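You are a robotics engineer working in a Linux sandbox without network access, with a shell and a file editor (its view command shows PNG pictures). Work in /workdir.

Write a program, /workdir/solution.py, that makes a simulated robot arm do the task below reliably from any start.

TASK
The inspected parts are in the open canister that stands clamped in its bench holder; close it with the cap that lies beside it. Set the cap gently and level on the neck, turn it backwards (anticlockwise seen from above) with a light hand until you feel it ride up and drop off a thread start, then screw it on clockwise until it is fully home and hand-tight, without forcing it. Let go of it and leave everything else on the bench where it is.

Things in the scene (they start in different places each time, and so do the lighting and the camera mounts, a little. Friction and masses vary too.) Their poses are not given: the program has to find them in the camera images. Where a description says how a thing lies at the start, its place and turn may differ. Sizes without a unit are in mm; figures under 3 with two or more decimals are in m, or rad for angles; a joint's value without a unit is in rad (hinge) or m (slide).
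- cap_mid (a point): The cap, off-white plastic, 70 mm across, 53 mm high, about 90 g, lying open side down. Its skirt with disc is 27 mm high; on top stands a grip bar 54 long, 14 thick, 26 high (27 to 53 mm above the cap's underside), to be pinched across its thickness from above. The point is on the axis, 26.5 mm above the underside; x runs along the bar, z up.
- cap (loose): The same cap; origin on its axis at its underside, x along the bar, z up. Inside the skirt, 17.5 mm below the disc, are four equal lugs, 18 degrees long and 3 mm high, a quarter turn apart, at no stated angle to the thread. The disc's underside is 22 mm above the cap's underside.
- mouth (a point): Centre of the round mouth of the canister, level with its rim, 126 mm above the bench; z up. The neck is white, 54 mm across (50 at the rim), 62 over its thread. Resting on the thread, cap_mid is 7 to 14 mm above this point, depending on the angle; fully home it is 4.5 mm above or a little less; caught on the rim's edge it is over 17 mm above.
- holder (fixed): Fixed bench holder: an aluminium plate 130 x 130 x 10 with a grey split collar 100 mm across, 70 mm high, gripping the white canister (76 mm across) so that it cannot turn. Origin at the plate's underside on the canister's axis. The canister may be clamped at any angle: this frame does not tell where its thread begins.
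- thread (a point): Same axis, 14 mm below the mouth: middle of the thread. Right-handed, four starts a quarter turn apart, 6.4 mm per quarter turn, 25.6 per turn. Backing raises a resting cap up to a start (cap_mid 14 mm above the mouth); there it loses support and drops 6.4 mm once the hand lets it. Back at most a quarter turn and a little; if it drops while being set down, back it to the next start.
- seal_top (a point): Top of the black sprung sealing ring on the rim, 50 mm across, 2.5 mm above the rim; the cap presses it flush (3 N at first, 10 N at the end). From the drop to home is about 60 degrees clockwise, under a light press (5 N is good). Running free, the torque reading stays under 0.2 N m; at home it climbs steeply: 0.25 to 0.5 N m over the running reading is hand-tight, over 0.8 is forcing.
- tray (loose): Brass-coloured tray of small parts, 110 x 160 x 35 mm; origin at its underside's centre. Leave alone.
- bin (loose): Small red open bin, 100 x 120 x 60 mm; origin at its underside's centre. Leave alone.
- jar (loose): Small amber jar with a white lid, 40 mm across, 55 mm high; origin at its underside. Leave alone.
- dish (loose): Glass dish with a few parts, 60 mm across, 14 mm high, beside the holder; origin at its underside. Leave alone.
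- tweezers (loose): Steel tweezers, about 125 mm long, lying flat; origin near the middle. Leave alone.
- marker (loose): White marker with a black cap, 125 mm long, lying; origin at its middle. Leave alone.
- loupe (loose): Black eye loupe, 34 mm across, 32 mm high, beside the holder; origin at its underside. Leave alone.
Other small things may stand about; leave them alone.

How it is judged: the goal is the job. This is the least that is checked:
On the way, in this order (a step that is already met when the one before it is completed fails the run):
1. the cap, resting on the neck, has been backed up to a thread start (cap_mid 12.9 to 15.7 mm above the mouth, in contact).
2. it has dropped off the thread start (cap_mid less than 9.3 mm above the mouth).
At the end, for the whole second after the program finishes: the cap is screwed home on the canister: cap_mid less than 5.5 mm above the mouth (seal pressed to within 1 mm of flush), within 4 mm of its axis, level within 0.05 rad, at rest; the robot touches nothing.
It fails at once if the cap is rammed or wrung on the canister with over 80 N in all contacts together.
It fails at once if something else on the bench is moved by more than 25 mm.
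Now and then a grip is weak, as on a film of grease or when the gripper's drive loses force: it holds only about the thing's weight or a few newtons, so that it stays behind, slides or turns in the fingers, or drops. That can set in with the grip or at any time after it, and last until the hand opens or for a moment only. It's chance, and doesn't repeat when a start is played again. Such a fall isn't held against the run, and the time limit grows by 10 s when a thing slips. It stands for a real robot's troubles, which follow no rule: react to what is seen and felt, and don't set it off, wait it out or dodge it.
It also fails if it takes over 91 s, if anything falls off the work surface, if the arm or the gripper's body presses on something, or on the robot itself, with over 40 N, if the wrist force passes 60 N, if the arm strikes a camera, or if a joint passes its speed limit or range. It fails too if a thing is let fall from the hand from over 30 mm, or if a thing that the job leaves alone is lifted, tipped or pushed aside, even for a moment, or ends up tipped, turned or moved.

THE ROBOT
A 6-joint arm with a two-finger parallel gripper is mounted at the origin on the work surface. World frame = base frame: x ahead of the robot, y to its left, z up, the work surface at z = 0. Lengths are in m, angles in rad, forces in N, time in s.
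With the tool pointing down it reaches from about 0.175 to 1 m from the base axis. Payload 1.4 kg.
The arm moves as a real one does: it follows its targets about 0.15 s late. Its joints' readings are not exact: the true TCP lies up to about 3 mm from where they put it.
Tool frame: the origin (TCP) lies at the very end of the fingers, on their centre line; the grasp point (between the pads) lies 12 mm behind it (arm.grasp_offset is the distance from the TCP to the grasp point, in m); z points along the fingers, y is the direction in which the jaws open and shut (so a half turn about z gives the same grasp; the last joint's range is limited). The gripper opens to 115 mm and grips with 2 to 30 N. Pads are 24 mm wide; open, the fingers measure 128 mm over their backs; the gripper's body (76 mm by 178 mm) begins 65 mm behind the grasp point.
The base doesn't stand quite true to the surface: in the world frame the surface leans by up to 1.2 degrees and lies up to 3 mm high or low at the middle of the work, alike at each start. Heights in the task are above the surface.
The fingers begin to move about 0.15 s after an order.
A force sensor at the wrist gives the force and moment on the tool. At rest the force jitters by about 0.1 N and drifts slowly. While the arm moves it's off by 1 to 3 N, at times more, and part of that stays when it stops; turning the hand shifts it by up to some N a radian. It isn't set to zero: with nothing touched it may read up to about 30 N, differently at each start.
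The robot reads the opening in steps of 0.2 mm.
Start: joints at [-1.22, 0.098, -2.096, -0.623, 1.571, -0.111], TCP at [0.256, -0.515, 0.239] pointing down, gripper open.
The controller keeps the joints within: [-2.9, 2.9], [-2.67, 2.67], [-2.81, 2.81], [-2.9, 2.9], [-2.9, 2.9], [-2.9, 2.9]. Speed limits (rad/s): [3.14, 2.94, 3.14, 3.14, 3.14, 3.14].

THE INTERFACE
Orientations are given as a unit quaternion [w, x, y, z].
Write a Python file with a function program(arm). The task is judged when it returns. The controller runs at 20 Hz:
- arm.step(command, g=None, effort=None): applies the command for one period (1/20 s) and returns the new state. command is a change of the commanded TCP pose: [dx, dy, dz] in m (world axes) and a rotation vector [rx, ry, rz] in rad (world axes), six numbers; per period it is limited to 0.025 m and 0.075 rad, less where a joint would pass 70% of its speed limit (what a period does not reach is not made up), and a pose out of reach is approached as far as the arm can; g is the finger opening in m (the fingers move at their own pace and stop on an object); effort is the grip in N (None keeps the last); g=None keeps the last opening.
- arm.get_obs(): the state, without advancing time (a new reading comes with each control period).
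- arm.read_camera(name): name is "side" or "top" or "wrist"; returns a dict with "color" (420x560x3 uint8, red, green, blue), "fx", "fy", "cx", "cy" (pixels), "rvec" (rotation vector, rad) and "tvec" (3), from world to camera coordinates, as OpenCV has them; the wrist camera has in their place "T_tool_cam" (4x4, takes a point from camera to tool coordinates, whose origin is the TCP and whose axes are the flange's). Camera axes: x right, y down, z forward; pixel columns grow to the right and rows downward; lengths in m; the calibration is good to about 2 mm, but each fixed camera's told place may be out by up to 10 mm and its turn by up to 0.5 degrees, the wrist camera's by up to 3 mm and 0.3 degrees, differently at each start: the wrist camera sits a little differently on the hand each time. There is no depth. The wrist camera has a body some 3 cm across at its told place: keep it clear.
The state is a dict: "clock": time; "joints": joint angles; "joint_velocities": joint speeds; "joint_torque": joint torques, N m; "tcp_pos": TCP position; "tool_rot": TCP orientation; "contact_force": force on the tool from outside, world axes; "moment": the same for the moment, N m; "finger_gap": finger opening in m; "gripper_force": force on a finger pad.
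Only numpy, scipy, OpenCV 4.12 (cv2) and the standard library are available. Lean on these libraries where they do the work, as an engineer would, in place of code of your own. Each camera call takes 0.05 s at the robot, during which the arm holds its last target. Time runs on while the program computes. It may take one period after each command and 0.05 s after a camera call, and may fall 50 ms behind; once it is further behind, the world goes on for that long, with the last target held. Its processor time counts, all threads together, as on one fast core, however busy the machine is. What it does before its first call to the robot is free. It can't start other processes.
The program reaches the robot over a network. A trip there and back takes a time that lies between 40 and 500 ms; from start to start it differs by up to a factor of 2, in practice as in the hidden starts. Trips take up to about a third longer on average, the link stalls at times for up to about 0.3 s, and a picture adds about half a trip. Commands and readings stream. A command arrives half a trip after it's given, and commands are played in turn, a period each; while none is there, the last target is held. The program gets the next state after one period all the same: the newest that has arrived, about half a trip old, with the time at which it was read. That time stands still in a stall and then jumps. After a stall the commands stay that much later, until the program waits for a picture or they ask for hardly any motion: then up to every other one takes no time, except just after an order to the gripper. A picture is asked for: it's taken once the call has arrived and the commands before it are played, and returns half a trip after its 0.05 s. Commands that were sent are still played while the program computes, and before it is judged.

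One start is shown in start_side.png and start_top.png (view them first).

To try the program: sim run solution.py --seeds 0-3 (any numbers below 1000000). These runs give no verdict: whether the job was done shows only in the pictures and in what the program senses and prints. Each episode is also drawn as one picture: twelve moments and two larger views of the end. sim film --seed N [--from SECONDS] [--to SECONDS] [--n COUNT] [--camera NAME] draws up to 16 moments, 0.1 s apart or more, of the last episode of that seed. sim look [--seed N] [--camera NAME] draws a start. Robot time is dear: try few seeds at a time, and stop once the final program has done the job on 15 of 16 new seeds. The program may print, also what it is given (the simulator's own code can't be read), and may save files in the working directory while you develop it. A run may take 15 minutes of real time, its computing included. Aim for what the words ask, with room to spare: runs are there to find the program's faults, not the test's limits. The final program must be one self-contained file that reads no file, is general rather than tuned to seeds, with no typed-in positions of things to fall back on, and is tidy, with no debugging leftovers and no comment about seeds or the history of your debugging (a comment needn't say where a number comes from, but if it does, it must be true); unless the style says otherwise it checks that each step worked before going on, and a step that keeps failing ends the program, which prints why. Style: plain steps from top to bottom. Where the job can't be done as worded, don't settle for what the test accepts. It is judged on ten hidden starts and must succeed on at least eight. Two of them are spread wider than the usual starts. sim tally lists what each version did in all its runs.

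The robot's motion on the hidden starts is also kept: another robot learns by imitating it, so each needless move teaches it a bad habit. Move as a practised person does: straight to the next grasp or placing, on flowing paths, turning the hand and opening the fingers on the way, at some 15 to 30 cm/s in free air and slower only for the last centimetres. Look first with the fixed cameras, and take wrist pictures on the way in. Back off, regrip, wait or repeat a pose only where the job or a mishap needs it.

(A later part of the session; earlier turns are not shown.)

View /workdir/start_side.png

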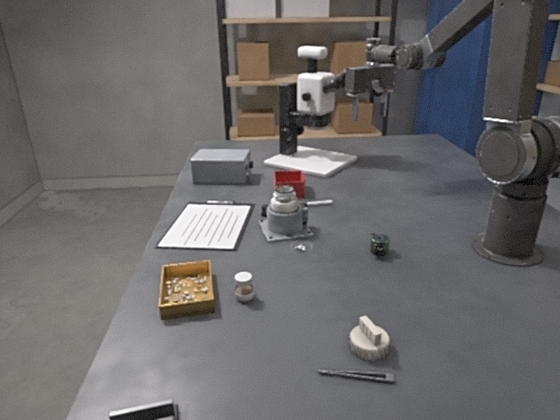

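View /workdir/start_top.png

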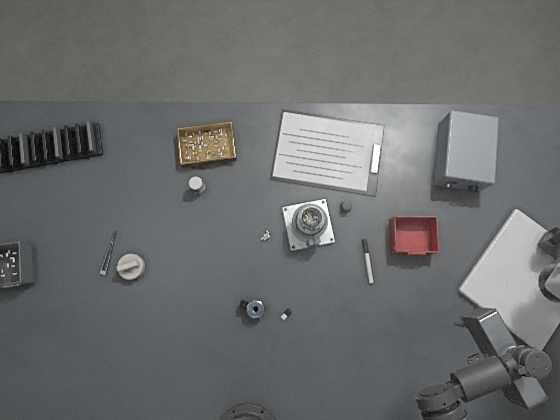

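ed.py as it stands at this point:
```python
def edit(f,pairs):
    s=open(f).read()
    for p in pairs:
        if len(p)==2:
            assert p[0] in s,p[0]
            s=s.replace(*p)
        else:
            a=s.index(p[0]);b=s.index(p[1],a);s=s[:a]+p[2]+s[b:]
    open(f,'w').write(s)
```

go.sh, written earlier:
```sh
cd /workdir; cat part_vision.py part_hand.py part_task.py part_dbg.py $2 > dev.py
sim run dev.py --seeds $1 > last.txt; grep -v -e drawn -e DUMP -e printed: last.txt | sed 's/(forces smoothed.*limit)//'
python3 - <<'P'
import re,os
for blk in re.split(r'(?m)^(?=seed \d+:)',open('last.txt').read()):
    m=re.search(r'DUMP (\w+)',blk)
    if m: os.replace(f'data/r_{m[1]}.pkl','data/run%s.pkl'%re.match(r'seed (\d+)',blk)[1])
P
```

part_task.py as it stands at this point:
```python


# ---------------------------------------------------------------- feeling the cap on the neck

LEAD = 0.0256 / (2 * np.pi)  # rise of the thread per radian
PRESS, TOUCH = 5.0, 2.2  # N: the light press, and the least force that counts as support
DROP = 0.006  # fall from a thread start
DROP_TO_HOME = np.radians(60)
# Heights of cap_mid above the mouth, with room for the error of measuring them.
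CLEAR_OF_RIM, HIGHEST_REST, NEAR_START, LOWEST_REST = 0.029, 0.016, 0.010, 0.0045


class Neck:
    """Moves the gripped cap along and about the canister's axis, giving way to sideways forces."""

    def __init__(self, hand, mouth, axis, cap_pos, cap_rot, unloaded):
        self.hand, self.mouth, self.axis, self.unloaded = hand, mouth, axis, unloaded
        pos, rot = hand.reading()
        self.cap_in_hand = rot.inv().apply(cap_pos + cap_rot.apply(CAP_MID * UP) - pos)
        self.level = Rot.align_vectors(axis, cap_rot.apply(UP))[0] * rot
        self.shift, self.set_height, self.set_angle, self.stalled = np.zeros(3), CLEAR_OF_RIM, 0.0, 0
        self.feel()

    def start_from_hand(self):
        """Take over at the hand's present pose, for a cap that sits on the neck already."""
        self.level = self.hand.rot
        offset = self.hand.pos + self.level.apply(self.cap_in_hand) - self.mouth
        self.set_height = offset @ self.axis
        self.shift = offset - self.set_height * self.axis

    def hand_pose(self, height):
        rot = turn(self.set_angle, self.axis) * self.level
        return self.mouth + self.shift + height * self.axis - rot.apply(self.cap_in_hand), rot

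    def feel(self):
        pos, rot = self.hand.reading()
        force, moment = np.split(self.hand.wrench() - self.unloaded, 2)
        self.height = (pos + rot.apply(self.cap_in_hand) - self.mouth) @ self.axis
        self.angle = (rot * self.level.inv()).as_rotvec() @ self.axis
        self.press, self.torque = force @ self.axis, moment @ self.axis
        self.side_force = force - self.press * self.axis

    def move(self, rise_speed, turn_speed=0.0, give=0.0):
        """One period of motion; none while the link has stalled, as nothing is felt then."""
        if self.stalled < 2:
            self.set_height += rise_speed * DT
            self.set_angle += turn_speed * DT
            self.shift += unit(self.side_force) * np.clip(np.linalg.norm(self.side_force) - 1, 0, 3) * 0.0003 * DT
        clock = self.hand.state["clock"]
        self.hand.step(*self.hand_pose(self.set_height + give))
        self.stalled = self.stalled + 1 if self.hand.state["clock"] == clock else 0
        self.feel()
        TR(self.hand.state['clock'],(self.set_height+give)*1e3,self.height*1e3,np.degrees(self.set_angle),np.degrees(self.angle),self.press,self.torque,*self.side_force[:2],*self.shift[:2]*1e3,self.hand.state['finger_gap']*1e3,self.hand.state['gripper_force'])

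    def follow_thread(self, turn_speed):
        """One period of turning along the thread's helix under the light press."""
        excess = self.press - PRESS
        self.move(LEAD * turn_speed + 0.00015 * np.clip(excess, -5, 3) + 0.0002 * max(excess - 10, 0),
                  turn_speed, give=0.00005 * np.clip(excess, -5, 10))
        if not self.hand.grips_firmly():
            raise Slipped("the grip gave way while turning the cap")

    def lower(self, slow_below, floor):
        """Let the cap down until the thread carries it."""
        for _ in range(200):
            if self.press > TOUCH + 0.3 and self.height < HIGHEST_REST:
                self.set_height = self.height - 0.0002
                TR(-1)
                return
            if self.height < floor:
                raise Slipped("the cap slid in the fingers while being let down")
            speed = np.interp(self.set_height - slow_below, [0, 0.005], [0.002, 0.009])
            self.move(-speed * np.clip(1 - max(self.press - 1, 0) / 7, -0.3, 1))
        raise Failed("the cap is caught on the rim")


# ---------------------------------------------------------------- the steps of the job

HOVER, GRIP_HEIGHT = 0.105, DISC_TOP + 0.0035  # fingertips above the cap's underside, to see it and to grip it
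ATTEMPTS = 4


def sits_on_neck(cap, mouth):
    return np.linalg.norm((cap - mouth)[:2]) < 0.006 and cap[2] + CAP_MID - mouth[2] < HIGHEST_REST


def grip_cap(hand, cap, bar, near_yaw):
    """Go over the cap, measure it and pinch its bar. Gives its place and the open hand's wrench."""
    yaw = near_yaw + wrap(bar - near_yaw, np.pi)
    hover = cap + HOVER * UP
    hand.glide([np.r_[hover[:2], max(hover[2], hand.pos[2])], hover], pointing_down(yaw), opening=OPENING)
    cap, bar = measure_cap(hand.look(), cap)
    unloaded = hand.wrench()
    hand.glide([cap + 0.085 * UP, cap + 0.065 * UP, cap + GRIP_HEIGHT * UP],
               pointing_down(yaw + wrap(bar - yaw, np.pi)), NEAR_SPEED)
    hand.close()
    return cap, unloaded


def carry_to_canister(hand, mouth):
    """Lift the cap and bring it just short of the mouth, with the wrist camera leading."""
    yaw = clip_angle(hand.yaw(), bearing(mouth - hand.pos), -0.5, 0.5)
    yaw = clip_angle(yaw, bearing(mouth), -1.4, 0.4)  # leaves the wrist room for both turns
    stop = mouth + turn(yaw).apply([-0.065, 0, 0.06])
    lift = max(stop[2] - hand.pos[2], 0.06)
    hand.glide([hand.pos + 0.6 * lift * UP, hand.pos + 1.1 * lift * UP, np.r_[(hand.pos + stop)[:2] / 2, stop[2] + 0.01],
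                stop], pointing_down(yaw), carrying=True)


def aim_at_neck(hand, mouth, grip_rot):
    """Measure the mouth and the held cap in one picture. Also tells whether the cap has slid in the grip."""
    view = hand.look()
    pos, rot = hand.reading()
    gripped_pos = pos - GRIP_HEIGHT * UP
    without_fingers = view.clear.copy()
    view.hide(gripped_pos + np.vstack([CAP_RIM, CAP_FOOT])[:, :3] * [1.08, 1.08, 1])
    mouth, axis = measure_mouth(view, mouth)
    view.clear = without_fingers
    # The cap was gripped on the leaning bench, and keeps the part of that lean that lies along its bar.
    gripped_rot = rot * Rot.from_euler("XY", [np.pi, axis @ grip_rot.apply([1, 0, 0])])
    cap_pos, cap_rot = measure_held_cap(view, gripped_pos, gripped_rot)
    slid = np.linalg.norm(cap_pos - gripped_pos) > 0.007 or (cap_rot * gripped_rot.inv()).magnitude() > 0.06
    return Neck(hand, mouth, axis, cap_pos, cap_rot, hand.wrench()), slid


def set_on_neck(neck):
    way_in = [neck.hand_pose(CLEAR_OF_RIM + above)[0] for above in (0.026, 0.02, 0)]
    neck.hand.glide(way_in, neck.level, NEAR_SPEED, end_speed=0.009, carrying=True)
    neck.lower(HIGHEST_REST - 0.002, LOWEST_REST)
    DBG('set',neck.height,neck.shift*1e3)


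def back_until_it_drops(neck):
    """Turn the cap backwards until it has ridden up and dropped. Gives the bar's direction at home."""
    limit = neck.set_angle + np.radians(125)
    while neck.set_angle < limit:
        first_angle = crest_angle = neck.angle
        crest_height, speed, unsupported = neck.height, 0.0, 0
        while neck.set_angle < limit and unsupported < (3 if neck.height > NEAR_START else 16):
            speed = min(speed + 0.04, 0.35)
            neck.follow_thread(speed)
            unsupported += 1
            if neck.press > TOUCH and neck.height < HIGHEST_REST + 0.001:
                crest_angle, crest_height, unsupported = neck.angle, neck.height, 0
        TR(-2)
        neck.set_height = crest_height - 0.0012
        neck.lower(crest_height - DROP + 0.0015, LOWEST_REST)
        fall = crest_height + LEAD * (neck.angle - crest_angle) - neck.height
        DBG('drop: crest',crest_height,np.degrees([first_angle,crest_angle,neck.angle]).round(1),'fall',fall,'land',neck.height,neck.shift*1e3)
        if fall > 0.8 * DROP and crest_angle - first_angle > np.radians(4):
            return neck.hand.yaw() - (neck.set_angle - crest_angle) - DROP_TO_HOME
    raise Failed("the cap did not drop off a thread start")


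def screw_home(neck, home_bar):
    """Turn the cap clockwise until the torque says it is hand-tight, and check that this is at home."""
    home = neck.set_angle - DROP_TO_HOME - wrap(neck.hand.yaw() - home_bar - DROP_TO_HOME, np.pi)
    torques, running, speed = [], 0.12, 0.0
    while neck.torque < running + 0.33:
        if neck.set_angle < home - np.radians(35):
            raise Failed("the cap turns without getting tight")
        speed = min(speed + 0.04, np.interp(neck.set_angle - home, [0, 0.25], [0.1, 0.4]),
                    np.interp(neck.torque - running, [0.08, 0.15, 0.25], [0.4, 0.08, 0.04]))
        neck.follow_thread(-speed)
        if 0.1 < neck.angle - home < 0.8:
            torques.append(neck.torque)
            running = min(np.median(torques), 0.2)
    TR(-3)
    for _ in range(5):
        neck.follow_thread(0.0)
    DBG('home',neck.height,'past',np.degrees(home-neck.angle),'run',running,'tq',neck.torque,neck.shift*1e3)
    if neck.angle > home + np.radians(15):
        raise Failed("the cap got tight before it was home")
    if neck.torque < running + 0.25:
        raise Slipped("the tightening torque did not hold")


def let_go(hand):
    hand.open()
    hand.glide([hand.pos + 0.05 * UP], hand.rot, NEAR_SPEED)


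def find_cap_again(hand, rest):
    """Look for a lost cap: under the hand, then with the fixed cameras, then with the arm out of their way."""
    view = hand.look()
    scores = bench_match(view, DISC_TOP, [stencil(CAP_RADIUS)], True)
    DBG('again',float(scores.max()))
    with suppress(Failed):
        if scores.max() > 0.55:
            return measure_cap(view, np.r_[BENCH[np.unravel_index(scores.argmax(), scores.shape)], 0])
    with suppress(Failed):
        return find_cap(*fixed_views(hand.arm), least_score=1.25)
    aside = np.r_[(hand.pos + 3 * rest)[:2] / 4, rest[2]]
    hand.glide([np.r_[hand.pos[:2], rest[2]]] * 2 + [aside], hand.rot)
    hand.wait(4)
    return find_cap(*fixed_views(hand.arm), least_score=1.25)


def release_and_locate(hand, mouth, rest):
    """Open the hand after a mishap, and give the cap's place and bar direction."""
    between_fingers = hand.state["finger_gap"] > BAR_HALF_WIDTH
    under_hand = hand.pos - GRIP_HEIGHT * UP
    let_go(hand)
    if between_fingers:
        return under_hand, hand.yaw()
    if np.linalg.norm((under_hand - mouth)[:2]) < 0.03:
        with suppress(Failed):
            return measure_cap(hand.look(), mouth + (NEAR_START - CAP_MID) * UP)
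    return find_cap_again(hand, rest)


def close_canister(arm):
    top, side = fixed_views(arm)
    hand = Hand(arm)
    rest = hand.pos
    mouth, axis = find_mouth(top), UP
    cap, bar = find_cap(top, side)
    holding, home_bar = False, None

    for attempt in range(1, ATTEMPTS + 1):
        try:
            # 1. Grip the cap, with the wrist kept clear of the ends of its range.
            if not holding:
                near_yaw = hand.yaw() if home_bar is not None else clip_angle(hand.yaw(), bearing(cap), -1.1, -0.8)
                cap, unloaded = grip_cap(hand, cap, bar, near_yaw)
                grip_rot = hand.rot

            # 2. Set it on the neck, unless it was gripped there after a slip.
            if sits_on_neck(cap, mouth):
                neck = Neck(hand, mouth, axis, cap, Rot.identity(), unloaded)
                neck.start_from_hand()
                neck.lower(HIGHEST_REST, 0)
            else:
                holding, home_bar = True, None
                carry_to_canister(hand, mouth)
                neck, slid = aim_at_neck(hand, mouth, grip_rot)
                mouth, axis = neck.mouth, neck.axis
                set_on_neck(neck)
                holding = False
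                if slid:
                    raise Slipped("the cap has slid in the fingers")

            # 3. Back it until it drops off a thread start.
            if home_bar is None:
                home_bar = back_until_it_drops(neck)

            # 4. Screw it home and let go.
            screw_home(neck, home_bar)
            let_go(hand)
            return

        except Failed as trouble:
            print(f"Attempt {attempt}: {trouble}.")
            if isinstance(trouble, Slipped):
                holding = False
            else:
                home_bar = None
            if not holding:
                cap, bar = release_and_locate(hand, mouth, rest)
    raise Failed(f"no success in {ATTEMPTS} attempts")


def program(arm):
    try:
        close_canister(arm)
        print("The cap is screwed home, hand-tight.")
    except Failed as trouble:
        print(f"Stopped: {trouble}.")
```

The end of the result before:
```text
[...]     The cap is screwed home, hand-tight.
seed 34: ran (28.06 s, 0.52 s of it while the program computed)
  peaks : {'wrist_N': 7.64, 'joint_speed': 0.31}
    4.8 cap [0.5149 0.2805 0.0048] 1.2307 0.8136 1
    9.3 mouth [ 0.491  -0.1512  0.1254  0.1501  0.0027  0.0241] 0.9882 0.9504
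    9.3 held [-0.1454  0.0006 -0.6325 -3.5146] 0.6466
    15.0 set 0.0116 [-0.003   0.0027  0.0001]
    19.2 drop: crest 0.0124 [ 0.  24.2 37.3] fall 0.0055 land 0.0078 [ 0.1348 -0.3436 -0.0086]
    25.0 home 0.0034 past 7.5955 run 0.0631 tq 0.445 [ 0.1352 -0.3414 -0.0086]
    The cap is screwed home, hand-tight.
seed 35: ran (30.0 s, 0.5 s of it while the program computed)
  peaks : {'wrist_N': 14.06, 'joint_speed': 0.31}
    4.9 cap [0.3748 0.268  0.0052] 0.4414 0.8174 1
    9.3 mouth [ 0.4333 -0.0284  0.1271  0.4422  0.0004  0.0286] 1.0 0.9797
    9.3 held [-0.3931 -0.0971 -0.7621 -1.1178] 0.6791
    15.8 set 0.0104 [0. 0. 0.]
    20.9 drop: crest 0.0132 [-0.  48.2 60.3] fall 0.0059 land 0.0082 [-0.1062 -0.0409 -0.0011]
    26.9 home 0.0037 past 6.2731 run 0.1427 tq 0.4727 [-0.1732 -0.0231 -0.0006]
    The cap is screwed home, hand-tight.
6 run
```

```bash
cd /workdir; python3 - <<'E'
from ed import edit
edit('part_task.py',[("DISC_TOP + 0.004 ","DISC_TOP + 0.0045 "),("0.8 * DROP","0.85 * DROP"),("home + np.radians(15)","home + np.radians(10)")])
E
cat > inj2.py <<'E'

_b=back_until_it_drops;_n=[]
def back_until_it_drops(neck):
    _n.append(1)
    return neck.hand.yaw()-DROP_TO_HOME if len(_n)==1 else _b(neck)
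E
bash go.sh 34 inj2.py
cat > build.py <<'E'
import re
s=''.join(open(f'part_{n}.py').read() for n in('vision','hand','task'))
s=re.sub(r'(?m)^ +(DBG|TR|LOG)\(.*\n','',s)
open('solution.py','w').write(s)
import dis,builtins,types
G={};c=compile(s,'s','exec');exec(c,G)
def walk(c):
    for i in dis.get_instructions(c):
        if i.opname=='LOAD_GLOBAL' and i.argval not in G and not hasattr(builtins,i.argval): print('UNDEFINED',i.argval)
    for k in c.co_consts:
        if isinstance(k,types.CodeType): walk(k)
walk(c)
print('unused',[k for k in G if len(re.findall(r'\b'+k+r'\b',s))==1],'long',[i+1 for i,l in enumerate(s.split('\n')) if len(l)>120])
E
python3 build.py; sed -n '1,35p;195,$p' solution.py
```

```text
seed 34: ran (48.59 s, 0.64 s of it while the program computed)
  peaks : {'wrist_N': 8.36, 'joint_speed': 0.34}
    0.0 mount [-1.3861 -1.733   0.1021 -0.9388] 0.9667
    0.0 cap cands [1.62, 0.91, 1.03, 0.82] [-0.006 -0.004  0.   ]
    4.8 cap [0.5154 0.2808 0.0051] 1.224 0.7863 1
    9.4 mouth [ 0.491  -0.1512  0.1254  0.15    0.0027  0.0244] 0.9883 0.9539
    9.4 held [ 0.1937  0.1103 -1.2285 -2.3726] 0.7015
    15.5 set 0.0111 [-0.0142  0.0054  0.0002]
    Attempt 1: the wrist is at the end of its range.
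    29.4 cap [ 0.4911 -0.1512  0.1051] 3.0228 0.7642 1
    39.8 drop: crest 0.0129 [ -0.  112.8 123.4] fall 0.0058 land 0.0079 [-0.2101  0.1946  0.0053]
    45.6 home 0.0037 past 4.2272 run -0.0067 tq 0.299 [-0.2101  0.1946  0.0053]
    The cap is screwed home, hand-tight.
1 run
unused ['program'] long [106]
"""Close the canister: pick up the cap, back it until it drops off a thread start, screw it home."""
from contextlib import suppress

import cv2
import numpy as np
from scipy.interpolate import BPoly
from scipy.optimize import least_squares
from scipy.spatial.transform import Rotation as Rot

UP = np.array([0.0, 0.0, 1.0])

# Sizes of the parts, m.
CAP_RADIUS, CAP_MID, DISC_TOP, BAR_TOP = 0.0348, 0.0265, 0.027, 0.053
BAR_HALF_LENGTH, BAR_HALF_WIDTH = 0.027, 0.007
MOUTH_HEIGHT, SEAL_INNER, SEAL_OUTER, SEAL_PROUD = 0.126, 0.0235, 0.0261, 0.0025
PLATE_HALF, PLATE_TOP, COLLAR_RADIUS, COLLAR_TOP = 0.0646, 0.010, 0.0497, 0.070
PAD_HALF_WIDTH, PAD_SETBACK = 0.0114, 0.0003  # the finger pads' outline as the wrist camera sees it
HELD_CAP_BIAS = 0.0005  # a held cap is this much further towards the wrist camera than it looks


class Failed(Exception):
    """A step did not work."""


class Slipped(Failed):
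    """The grip on the cap has given way."""


def unit(v):
    return v / (np.linalg.norm(v, axis=-1, keepdims=True) + 1e-12)


def turn(angle, axis=UP):
    return Rot.from_rotvec(angle * axis)

    return np.clip((half - distance) / CELL + 0.5, 0, 1)


def find_mouth(top):
    squares = [stencil(PLATE_HALF, a) for a in np.radians(np.arange(0, 90, 6))]
    scores = bench_match(top, PLATE_TOP, squares, False)
    scores += 0.5 * bench_match(top, COLLAR_TOP, [stencil(COLLAR_RADIUS)], False)
    if scores.max() < 0.5:
        raise Failed("the holder is not in sight")
    return np.r_[BENCH[np.unravel_index(scores.argmax(), scores.shape)], MOUTH_HEIGHT]


def bar_direction(sightings):
    """Direction of the grip bar, from (view, cap position) pairs."""
    angles = np.radians(np.arange(0, 180, 4))
    scores = [sum(slide(view, placed(CAP_BAR, pos, turn(a)), 0.001)[0] for view, pos in sightings) for a in angles]
    return angles[np.argmax(scores)]


def find_cap(top, side, least_score=0.9):
    """Place and bar direction of the cap: the bright disc that both cameras agree on best."""
    scores = bench_match(top, DISC_TOP, [stencil(CAP_RADIUS)], True)
    peaks = scores == cv2.dilate(scores, np.ones((15, 15)))
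    candidates = []
    for spot in BENCH[peaks][np.argsort(-scores[peaks])[:4]]:
        pos = np.r_[spot, 0]
        (top_score, top_shift), (side_score, side_shift) = (
            slide(view, placed(cap_outline(view.eye - pos)[::2], pos), reach, 0.002)
            for view, reach in ((top, 0.006), (side, 0.05)))
        candidates.append((top_score + side_score, pos + top_shift, pos + side_shift))
    score, from_top, from_side = max(candidates, key=lambda c: c[0])
    if score < least_score:
        raise Failed("no cap is seen lying open side down on the bench")
    return from_top, bar_direction([(top, from_top), (side, from_side)])


# ---------------------------------------------------------------- measuring with the wrist camera

def wrist_mount(shot, gap):
    """The wrist camera's pose on the hand, corrected by where it sees the finger pads, and whether it saw them."""
    told = np.array(shot["T_tool_cam"])
    view = View(shot, Rot.from_matrix(told[:3, :3]), told[:3, 3])
    x, half_gap = PAD_HALF_WIDTH, gap / 2 + PAD_SETBACK
    pads = np.vstack([np.vstack([line([-x, y, -0.001], [x, y, -0.001], UP, -1, 15),
                                 line([-x, y, -0.001], [-x, y, -0.04], [-1, 0, 0], -1, 30)])
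                      for y in (-half_gap, half_gap)])
    error, share = fit(view, lambda p: placed(pads, p[:3], turn(p[3])), np.zeros(4), [0.003] * 4, (12, 4, 2))
    if share < 0.8:
        return (view.rot, view.eye), False
    undo = turn(-error[3])
    return (undo * view.rot, undo.apply(view.eye - error[:3])), True


def measure_cap(view, guess):
    """Place and bar direction of the cap lying under the hand."""
    outline, fits = cap_outline(view.eye - guess), []
    for higher in (0, -0.01, 0.01, -0.02):
        start = guess + higher * UP
        start += slide(view, placed(CAP_RIM[::4], start), 0.04)[1]
        fits.append(fit(view, lambda p: placed(outline, p), start, [0.01] * 3))
        if fits[-1][1] > 0.65:
            break
    pos, share = max(fits, key=lambda f: f[1])
    if share < 0.45:
        raise Failed("the wrist camera does not see the cap lying open side down")
    pose, _ = fit(view, lambda p: placed(CAP_BAR, p[:3], turn(p[3])),
                  np.r_[pos, bar_direction([(view, pos)])], [0.001, 0.001, 0.001, 0.1], (3, 2))
    return pos, pose[3]


def measure_held_cap(view, pos, rot, bar):
    """The cap's pose between the fingers, where it can slide and pitch, given the pose it was gripped in."""
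    edges = np.vstack([cap_outline(rot.inv().apply(view.eye - pos)),
                       placed(np.vstack([CAP_BAR, BAR_ENDS]), np.zeros(3), turn(bar))])

    def pose(p):
        pitch, pivot = Rot.from_euler("y", p[3]), (DISC_TOP + BAR_TOP) / 2 * UP
        return pos + rot.apply(p[:3] + pivot - pitch.apply(pivot)), rot * pitch

    def model(p):
        return placed(edges, *pose(p))

    slip, share = fit(view, model, np.zeros(4), [0.005, 0.001, 0.005, 0.003], (6, 4, 2))
    if share < 0.58:
        trials = [np.array([0, 0, -sag, pitch]) for sag in np.arange(0, 0.021, 0.004)
                  for pitch in np.linspace(-0.3, 0.3, 7)]
        (_, shift), trial = max(((slide(view, model(p)[::3], 0.008), p) for p in trials), key=lambda t: t[0][0])
        wide_slip, wide_share = fit(view, model, trial + np.r_[rot.inv().apply(shift), 0], [0.005, 0.002, 0.005, 0.1])
        if wide_share > share + 0.1:
            slip = wide_slip
    held_pos, held_rot = pose(slip * [1, 0, 1, 1])  # the pads centre the bar between them
    return held_pos + rot.apply([HELD_CAP_BIAS, 0, 0]), held_rot


def measure_mouth(view, guess):
    """Centre and axis of the mouth, from the black seal and the holder's plate."""
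    pos = guess + slide(view, placed(SEAL[::2], guess), 0.035)[1]
    pos, share = fit(view, lambda p: placed(SEAL, p), pos, [0.01] * 3, (3, 2))
    if share < 0.6:
        raise Failed("the wrist camera does not see the canister's mouth")
    (_, shift), angle = max(((slide(view, placed(HOLDER, pos, turn(a)), 0.005), a)
                             for a in np.radians(np.arange(0, 90, 1.5))), key=lambda t: t[0][0])
    lean = np.array([-shift[0], shift[1]]) / (MOUTH_HEIGHT - PLATE_TOP)
    edges = np.vstack([SEAL, HOLDER])
    pose, _ = fit(view, lambda p: placed(edges, p[:3], Rot.from_euler("zyx", p[3:])),
                  np.r_[pos, angle, lean], [0.01, 0.01, 0.01, 0.1, 0.02, 0.02], (3, 2))
    return pose[:3], Rot.from_euler("zyx", pose[3:]).apply(UP)


# ---------------------------------------------------------------- moving the hand

DT = 0.05
TRAVEL_SPEED, NEAR_SPEED, TURN_SPEED = 0.29, 0.15, 1.1
WRIST_RANGE = 2.9
WIDE_OPEN, FINGER_ROOM, GRIP_FORCE = 0.115, 0.031, 30


def pointing_down(yaw):
    return Rot.from_euler("xz", [np.pi, yaw])


def bearing(vector):
    return np.arctan2(vector[1], vector[0])


def clip_angle(angle, reference, low, high):
    return reference + np.clip(wrap(angle - reference), low, high)


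class Hand:
    """The arm, with its commanded pose (pos, rot) and its latest readings (state)."""

    def __init__(self, arm):
        self.arm, self.state = arm, arm.get_obs()
        self.pos, self.rot = self.reading()
        self.lengthwise = False  # whether the bar is pinched at its ends and not across its thickness
        self.mount, self.calibrated = wrist_mount(arm.read_camera("wrist"), self.state["finger_gap"])

    def reading(self):
        return np.array(self.state["tcp_pos"]), Rot.from_quat(self.state["tool_rot"], scalar_first=True)

    def wrench(self):
        return np.r_[self.state["contact_force"], self.state["moment"]]

    def yaw(self):
        return bearing(self.rot.apply([1, 0, 0]))

    def grip_width(self):
        return 2 * (BAR_HALF_LENGTH if self.lengthwise else BAR_HALF_WIDTH)

    def bar_turn(self):
        return np.pi / 2 if self.lengthwise else 0.0

    def grips_firmly(self):
        return (abs(self.state["finger_gap"] - self.grip_width()) < 0.002
                and self.state["gripper_force"] > GRIP_FORCE / 2)

    def check_not_empty(self):
        if self.state["finger_gap"] < BAR_HALF_WIDTH:
            raise Slipped("the cap slid out of the fingers")

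    def step(self, pos, rot, opening=None):
        change = np.r_[pos - self.pos, (rot * self.rot.inv()).as_rotvec()]
        self.state = self.arm.step(change, opening, None if opening is None else GRIP_FORCE)
        self.pos, self.rot = pos, rot

    def wait(self, periods, until=lambda: False):
        """Hold still; tells whether the condition came true in time."""
        for _ in range(periods):
            self.step(self.pos, self.rot)
            if until():
                return True
        return False

    def glide(self, points, rot, speed=TRAVEL_SPEED, end_speed=0.0, opening=None, carrying=False):
        """Follow the Bezier curve with these control points, easing in and out and turning on the way."""
        curve = BPoly(np.array([self.pos, *points])[:, None], [0, 1])
        knots = np.linspace(0, 1, 200)
        lengths = np.r_[0, np.cumsum(np.linalg.norm(np.diff(curve(knots), axis=0), axis=1) + 1e-9)]
        start, swing = self.rot, (rot * self.rot.inv()).as_rotvec()
        if abs(swing[2]) > 2 and abs(self.state["joints"][5] - swing[2]) > WRIST_RANGE:
            swing -= 2 * np.pi * unit(swing)
        cruise = max(lengths[-1] / speed, np.linalg.norm(swing) / TURN_SPEED)
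        if cruise < DT / 10:
            return
        rate = np.convolve(np.ones(int(np.ceil(cruise / DT))), np.hanning(15)[1:-1])
        run_out = np.linspace(0, end_speed * DT / lengths[-1], len(rate))
        for done in np.cumsum(rate / rate.sum() * (1 - run_out.sum()) + run_out):
            self.step(curve(np.interp(done * lengths[-1], lengths, knots)), turn(done, swing) * start, opening)
            opening = None
            if carrying:
                self.check_not_empty()

    def look(self):
        """A wrist picture, taken once the arm has caught up, with the fingers masked."""
        self.wait(6)
        shot = self.arm.read_camera("wrist")
        self.state = self.arm.get_obs()
        if not self.calibrated and self.state["finger_gap"] > WIDE_OPEN - 0.005:
            self.mount, self.calibrated = wrist_mount(shot, self.state["finger_gap"])
        pos, rot = self.reading()
        if np.linalg.norm(pos - self.pos) > 0.008 or (rot * self.rot.inv()).magnitude() > 0.04:
            self.pos, self.rot = pos, rot  # the controller has dropped part of a move
        view = View(shot, rot * self.mount[0], pos + rot.apply(self.mount[1]))
        inner = self.state["finger_gap"] / 2 - 0.001
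        for side in (1, -1):
            view.hide(pos + rot.apply([[x, side * y, z] for x in (-0.014, 0.014)
                                       for y in (inner, inner + 0.01) for z in (0.001, -0.08)]))
        return view

    def close(self):
        self.step(self.pos, self.rot, 0.0)
        if not self.wait(36, self.grips_firmly):
            raise Slipped("the fingers did not close firmly on the grip bar")

    def open(self):
        self.step(self.pos, self.rot, self.grip_width() + FINGER_ROOM)
        if not self.wait(60, lambda: self.state["finger_gap"] > self.grip_width() + FINGER_ROOM / 2):
            raise Failed("the fingers did not open")


# ---------------------------------------------------------------- feeling the cap on the neck

LEAD = 0.0256 / (2 * np.pi)  # rise of the thread per radian
PRESS, TOUCH = 5.0, 2.2  # N: the light press, and the least force that counts as support
CAP_WEIGHT = 0.9
DROP = 0.006  # fall from a thread start
DROP_TO_HOME = np.radians(60)
# Heights of cap_mid above the mouth, with room for the error of measuring them.
CLEAR_OF_RIM, HIGHEST_REST, AT_START, AFTER_DROP, LOWEST_REST = 0.029, 0.016, 0.0135, 0.008, 0.0045


class Neck:
    """Moves the gripped cap along and about the canister's axis, giving way to sideways forces."""

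    def __init__(self, hand, mouth, axis, cap_pos, cap_rot, unloaded):
        self.hand, self.mouth, self.axis, self.unloaded = hand, mouth, axis, unloaded
        pos, rot = hand.reading()
        self.cap_in_hand = rot.inv().apply(cap_pos + cap_rot.apply(CAP_MID * UP) - pos)
        self.level = Rot.align_vectors(axis, cap_rot.apply(UP))[0] * rot
        self.shift, self.set_height, self.set_angle, self.stalled = np.zeros(3), CLEAR_OF_RIM, 0.0, 0
        self.feel()

    def start_from_hand(self):
        """Take over at the hand's present pose, for a cap that sits on the neck already."""
        self.level = self.hand.rot
        offset = self.hand.pos + self.level.apply(self.cap_in_hand) - self.mouth
        self.set_height = offset @ self.axis
        self.shift = offset - self.set_height * self.axis

    def hand_pose(self, height):
        rot = turn(self.set_angle, self.axis) * self.level
        return self.mouth + self.shift + height * self.axis - rot.apply(self.cap_in_hand), rot

    def feel(self):
        pos, rot = self.hand.reading()
        force, moment = np.split(self.hand.wrench() - self.unloaded, 2)
        self.height = (pos + rot.apply(self.cap_in_hand) - self.mouth) @ self.axis
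        self.angle = (rot * self.level.inv()).as_rotvec() @ self.axis
        self.press, self.torque = force @ self.axis, moment @ self.axis
        self.side_force = force - self.press * self.axis

    def move(self, rise_speed, turn_speed=0.0, give=0.0):
        """One period of motion; none while the link has stalled, as nothing is felt then."""
        if self.stalled < 2:
            self.set_height += rise_speed * DT
            self.set_angle += turn_speed * DT
            drag = 1 + 0.5 * max(self.press, 0)  # friction on the thread says nothing about centring
            self.shift += unit(self.side_force) * np.clip(np.linalg.norm(self.side_force) - drag, 0, 3) * 0.0004 * DT
        clock = self.hand.state["clock"]
        self.hand.step(*self.hand_pose(self.set_height + give))
        self.stalled = self.stalled + 1 if self.hand.state["clock"] == clock else 0
        self.feel()

    def follow_thread(self, turn_speed):
        """One period of turning along the thread's helix under the light press."""
        excess = self.press - PRESS
        self.move(LEAD * turn_speed + 0.00015 * np.clip(excess, -5, 3) + 0.0002 * max(excess - 10, 0),
                  turn_speed, give=0.00005 * np.clip(excess, -5, 10))
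        if not self.hand.grips_firmly():
            raise Slipped("the grip gave way while turning the cap")
        if -np.sign(turn_speed) * (self.hand.state["joints"][5] + self.angle - self.set_angle) > WRIST_RANGE - 0.06:
            raise Failed("the wrist is at the end of its range")

    def lower(self, expected, floor):
        """Let the cap down until the thread carries it, which should be between these two heights."""
        pressing = 0
        for _ in range(300):
            firm = self.press > PRESS
            pressing += firm
            if self.height < HIGHEST_REST and (firm or self.press > TOUCH + 0.3 and self.height < expected + 0.0005):
                self.set_height = self.height - 0.0004
                return
            if self.height < floor:
                raise Slipped("the cap slid in the fingers while being let down")
            if pressing > 40:
                break
            speed = np.interp(self.set_height - expected, [0.0005, 0.0055], [0.002, 0.009])
            self.move(-speed * np.clip(1 - max(self.press - 1, 0) / 7, -0.3, 1))
        raise Failed("the cap is caught on the rim")


# ---------------------------------------------------------------- the steps of the job

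HOVER, GRIP_HEIGHT = 0.105, DISC_TOP + 0.0045  # fingertips above the cap's underside, to see it and to grip it
BODY_HALF_SIZE, CANISTER_RADIUS = np.array([0.038, 0.089]), 0.038
ATTEMPTS = 5


def sits_on_neck(cap, mouth):
    return np.linalg.norm((cap - mouth)[:2]) < 0.006 and cap[2] + CAP_MID - mouth[2] < HIGHEST_REST


def body_clears_canister(cap, yaw, mouth):
    """Whether the gripper's body passes the canister when the cap is gripped at this yaw."""
    beyond_body = np.abs(turn(-yaw).apply(mouth - cap)[:2]) - BODY_HALF_SIZE
    return cap[2] > COLLAR_TOP / 2 or np.linalg.norm(np.maximum(beyond_body, 0)) > CANISTER_RADIUS


def grip_yaw(hand, cap, mouth):
    """A yaw of the hand that leaves the wrist room for the turns to come, give or take a quarter turn."""
    if not sits_on_neck(cap, mouth):
        return clip_angle(hand.yaw(), bearing(cap), -1.1, -0.5)
    backing = np.clip((AT_START - (cap[2] + CAP_MID - mouth[2])) / LEAD, 0, np.pi / 2)
    return bearing(cap) - 0.15 - backing / 2


def grip_cap(hand, cap, bar, mouth, near_yaw):
    """Go over the cap, measure it and pinch its bar. Gives its place, and the wrench with it hanging free."""
    hand.lengthwise = not body_clears_canister(cap, bar, mouth)
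    yaw = near_yaw + wrap(bar + hand.bar_turn() - near_yaw, np.pi)
    if not body_clears_canister(cap, yaw, mouth):
        raise Failed("the cap lies too close to the canister to be gripped")
    hover, opening = cap + HOVER * UP, hand.grip_width() + FINGER_ROOM
    hand.glide([np.r_[hover[:2], max(hover[2], hand.pos[2])], hover], pointing_down(yaw),
               opening=opening if hand.calibrated else WIDE_OPEN)
    cap, bar = measure_cap(hand.look(), cap)
    unloaded = hand.wrench() - [0, 0, CAP_WEIGHT, 0, 0, 0]
    hand.glide([cap + 0.085 * UP, cap + 0.065 * UP, cap + GRIP_HEIGHT * UP],
               pointing_down(yaw + wrap(bar + hand.bar_turn() - yaw, np.pi)), NEAR_SPEED, opening=opening)
    hand.close()
    return cap, unloaded


def carry_to_canister(hand, mouth):
    """Lift the cap and bring it just short of the mouth, with the wrist camera leading."""
    yaw = clip_angle(hand.yaw(), bearing(mouth - hand.pos), -0.5, 0.5)
    yaw = clip_angle(yaw, bearing(mouth), -1.4, 0.4)  # leaves the wrist room for both turns
    stop = mouth + turn(yaw).apply([-0.065, 0, 0.06])
    lift = max(stop[2] - hand.pos[2], 0.06)
    midway = np.r_[(hand.pos + stop)[:2] / 2, stop[2] + 0.01]
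    hand.glide([hand.pos + 0.6 * lift * UP, hand.pos + 1.1 * lift * UP, midway, stop], pointing_down(yaw),
               carrying=True)


def aim_at_neck(hand, mouth, grip_rot):
    """Measure the mouth and the held cap in one picture. Also tells whether the cap has slid in the grip."""
    view = hand.look()
    hand.check_not_empty()
    pos, rot = hand.reading()
    gripped_pos = pos - GRIP_HEIGHT * UP
    without_fingers = view.clear.copy()
    view.hide(gripped_pos + np.vstack([CAP_RIM, CAP_FOOT])[:, :3] * [1.08, 1.08, 1])
    mouth, axis = measure_mouth(view, mouth)
    view.clear = without_fingers
    # The cap was gripped on the leaning bench, and keeps the part of that lean that lies along its bar.
    gripped_rot = rot * Rot.from_euler("XY", [np.pi, axis @ grip_rot.apply([1, 0, 0])])
    cap_pos, cap_rot = measure_held_cap(view, gripped_pos, gripped_rot, hand.bar_turn())
    slid = np.linalg.norm(cap_pos - gripped_pos) > 0.007 or (cap_rot * gripped_rot.inv()).magnitude() > 0.06
    return Neck(hand, mouth, axis, cap_pos, cap_rot, hand.wrench()), slid


def set_on_neck(neck):
    way_in = [neck.hand_pose(CLEAR_OF_RIM + above)[0] for above in (0.026, 0.02, 0)]
    neck.hand.glide(way_in, neck.level, NEAR_SPEED, end_speed=0.009, carrying=True)
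    neck.lower(AT_START, LOWEST_REST)


def back_until_it_drops(neck):
    """Turn the cap backwards until it has ridden up and dropped. Gives the bar's direction at home."""
    limit = neck.set_angle + np.radians(130)
    while neck.set_angle < limit:
        first_angle = crest_angle = neck.angle
        crest_height, speed, fall = neck.height, 0.0, 0.0
        while neck.set_angle < limit and fall < 0.0003:
            speed = min(speed + 0.04, 0.35)
            neck.follow_thread(speed)
            if neck.press > TOUCH:
                crest_angle, crest_height = neck.angle, neck.height
            fall = crest_height + LEAD * (neck.angle - crest_angle) - neck.height
        neck.set_height = min(neck.set_height, neck.height - 0.0007)
        helix = crest_height + LEAD * (neck.set_angle - crest_angle)
        neck.lower(max(helix - DROP, AFTER_DROP), LOWEST_REST)
        fall = helix - neck.height
        if fall > 0.85 * DROP and crest_angle - first_angle > np.radians(4):
            return neck.hand.yaw() - (neck.set_angle - crest_angle) - DROP_TO_HOME
    raise Failed("the cap did not drop off a thread start")


def screw_home(neck, home_bar):
    """Turn the cap clockwise until the torque says it is hand-tight, and check that this is at home."""
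    home = neck.set_angle - DROP_TO_HOME - wrap(neck.hand.yaw() - home_bar - DROP_TO_HOME, np.pi)
    torques, running, speed = [], 0.12, 0.0
    while neck.torque < running + 0.33:
        if neck.set_angle < home - np.radians(35):
            raise Failed("the cap turns without getting tight")
        speed = min(speed + 0.04, np.interp(neck.set_angle - home, [0, 0.25], [0.1, 0.4]),
                    np.interp(neck.torque - running, [0.08, 0.15, 0.25], [0.4, 0.08, 0.04]))
        neck.follow_thread(-speed)
        if 0.1 < neck.angle - home < 0.8:
            torques.append(neck.torque)
            running = min(np.median(torques), 0.2)
    for _ in range(5):
        neck.follow_thread(0.0)
    if neck.angle > home + np.radians(10):
        raise Failed("the cap got tight before it was home")
    if neck.torque < running + 0.25:
        raise Slipped("the tightening torque did not hold")


def let_go(hand):
    hand.open()
    hand.glide([hand.pos + (HOVER - GRIP_HEIGHT) * UP], hand.rot, NEAR_SPEED)


def find_cap_again(hand, rest):
    """Look for a lost cap: under the hand, then with the fixed cameras, then with the arm out of their way."""
    view = hand.look()
    scores = bench_match(view, DISC_TOP, [stencil(CAP_RADIUS)], True)
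    with suppress(Failed):
        if scores.max() > 0.55:
            return measure_cap(view, np.r_[BENCH[np.unravel_index(scores.argmax(), scores.shape)], 0])
    with suppress(Failed):
        return find_cap(*fixed_views(hand.arm), least_score=1.25)
    aside = np.r_[(hand.pos + 3 * rest)[:2] / 4, rest[2]]
    hand.glide([np.r_[hand.pos[:2], rest[2]]] * 2 + [aside], hand.rot)
    hand.wait(4)
    return find_cap(*fixed_views(hand.arm), least_score=1.25)


def release_and_locate(hand, mouth, rest):
    """Open the hand after a mishap, and give the cap's place and bar direction."""
    between_fingers = BAR_HALF_WIDTH < hand.state["finger_gap"] < hand.grip_width() + 0.8 * FINGER_ROOM
    under_hand = hand.pos - GRIP_HEIGHT * UP
    let_go(hand)
    if between_fingers:
        return under_hand, hand.yaw() + hand.bar_turn()
    if np.linalg.norm((under_hand - mouth)[:2]) < 0.03:
        with suppress(Failed):
            return measure_cap(hand.look(), mouth + (AT_START - CAP_MID) * UP)
    return find_cap_again(hand, rest)


def close_canister(arm):
    top, side = fixed_views(arm)
    hand = Hand(arm)
    rest = hand.pos
    mouth, axis = find_mouth(top), UP
    cap, bar = find_cap(top, side)
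    holding, home_bar = False, None

    for attempt in range(1, ATTEMPTS + 1):
        try:
            # 1. Grip the cap.
            if not holding:
                near_yaw = grip_yaw(hand, cap, mouth) if home_bar is None else hand.yaw()
                cap, unloaded = grip_cap(hand, cap, bar, mouth, near_yaw)
                grip_rot = hand.rot

            # 2. Set it on the neck, unless it was gripped there after a slip.
            if sits_on_neck(cap, mouth):
                neck = Neck(hand, mouth, axis, cap, Rot.identity(), unloaded)
                neck.start_from_hand()
                neck.lower(HIGHEST_REST, 0)
            else:
                holding, home_bar = True, None
                carry_to_canister(hand, mouth)
                neck, slid = aim_at_neck(hand, mouth, grip_rot)
                mouth, axis = neck.mouth, neck.axis
                set_on_neck(neck)
                holding = False
                if slid:
                    raise Slipped("the cap has slid in the fingers")

            # 3. Back it until it drops off a thread start.
            if home_bar is None:
                home_bar = back_until_it_drops(neck)

            # 4. Screw it home and let go.
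            screw_home(neck, home_bar)
            let_go(hand)
            return

        except Failed as trouble:
            print(f"Attempt {attempt}: {trouble}.")
            if isinstance(trouble, Slipped):
                holding = False
            else:
                home_bar = None
            if not holding:
                cap, bar = release_and_locate(hand, mouth, rest)
    raise Failed(f"no success in {ATTEMPTS} attempts")


def program(arm):
    try:
        close_canister(arm)
        print("The cap is screwed home, hand-tight.")
    except Failed as trouble:
        print(f"Stopped: {trouble}.")
```

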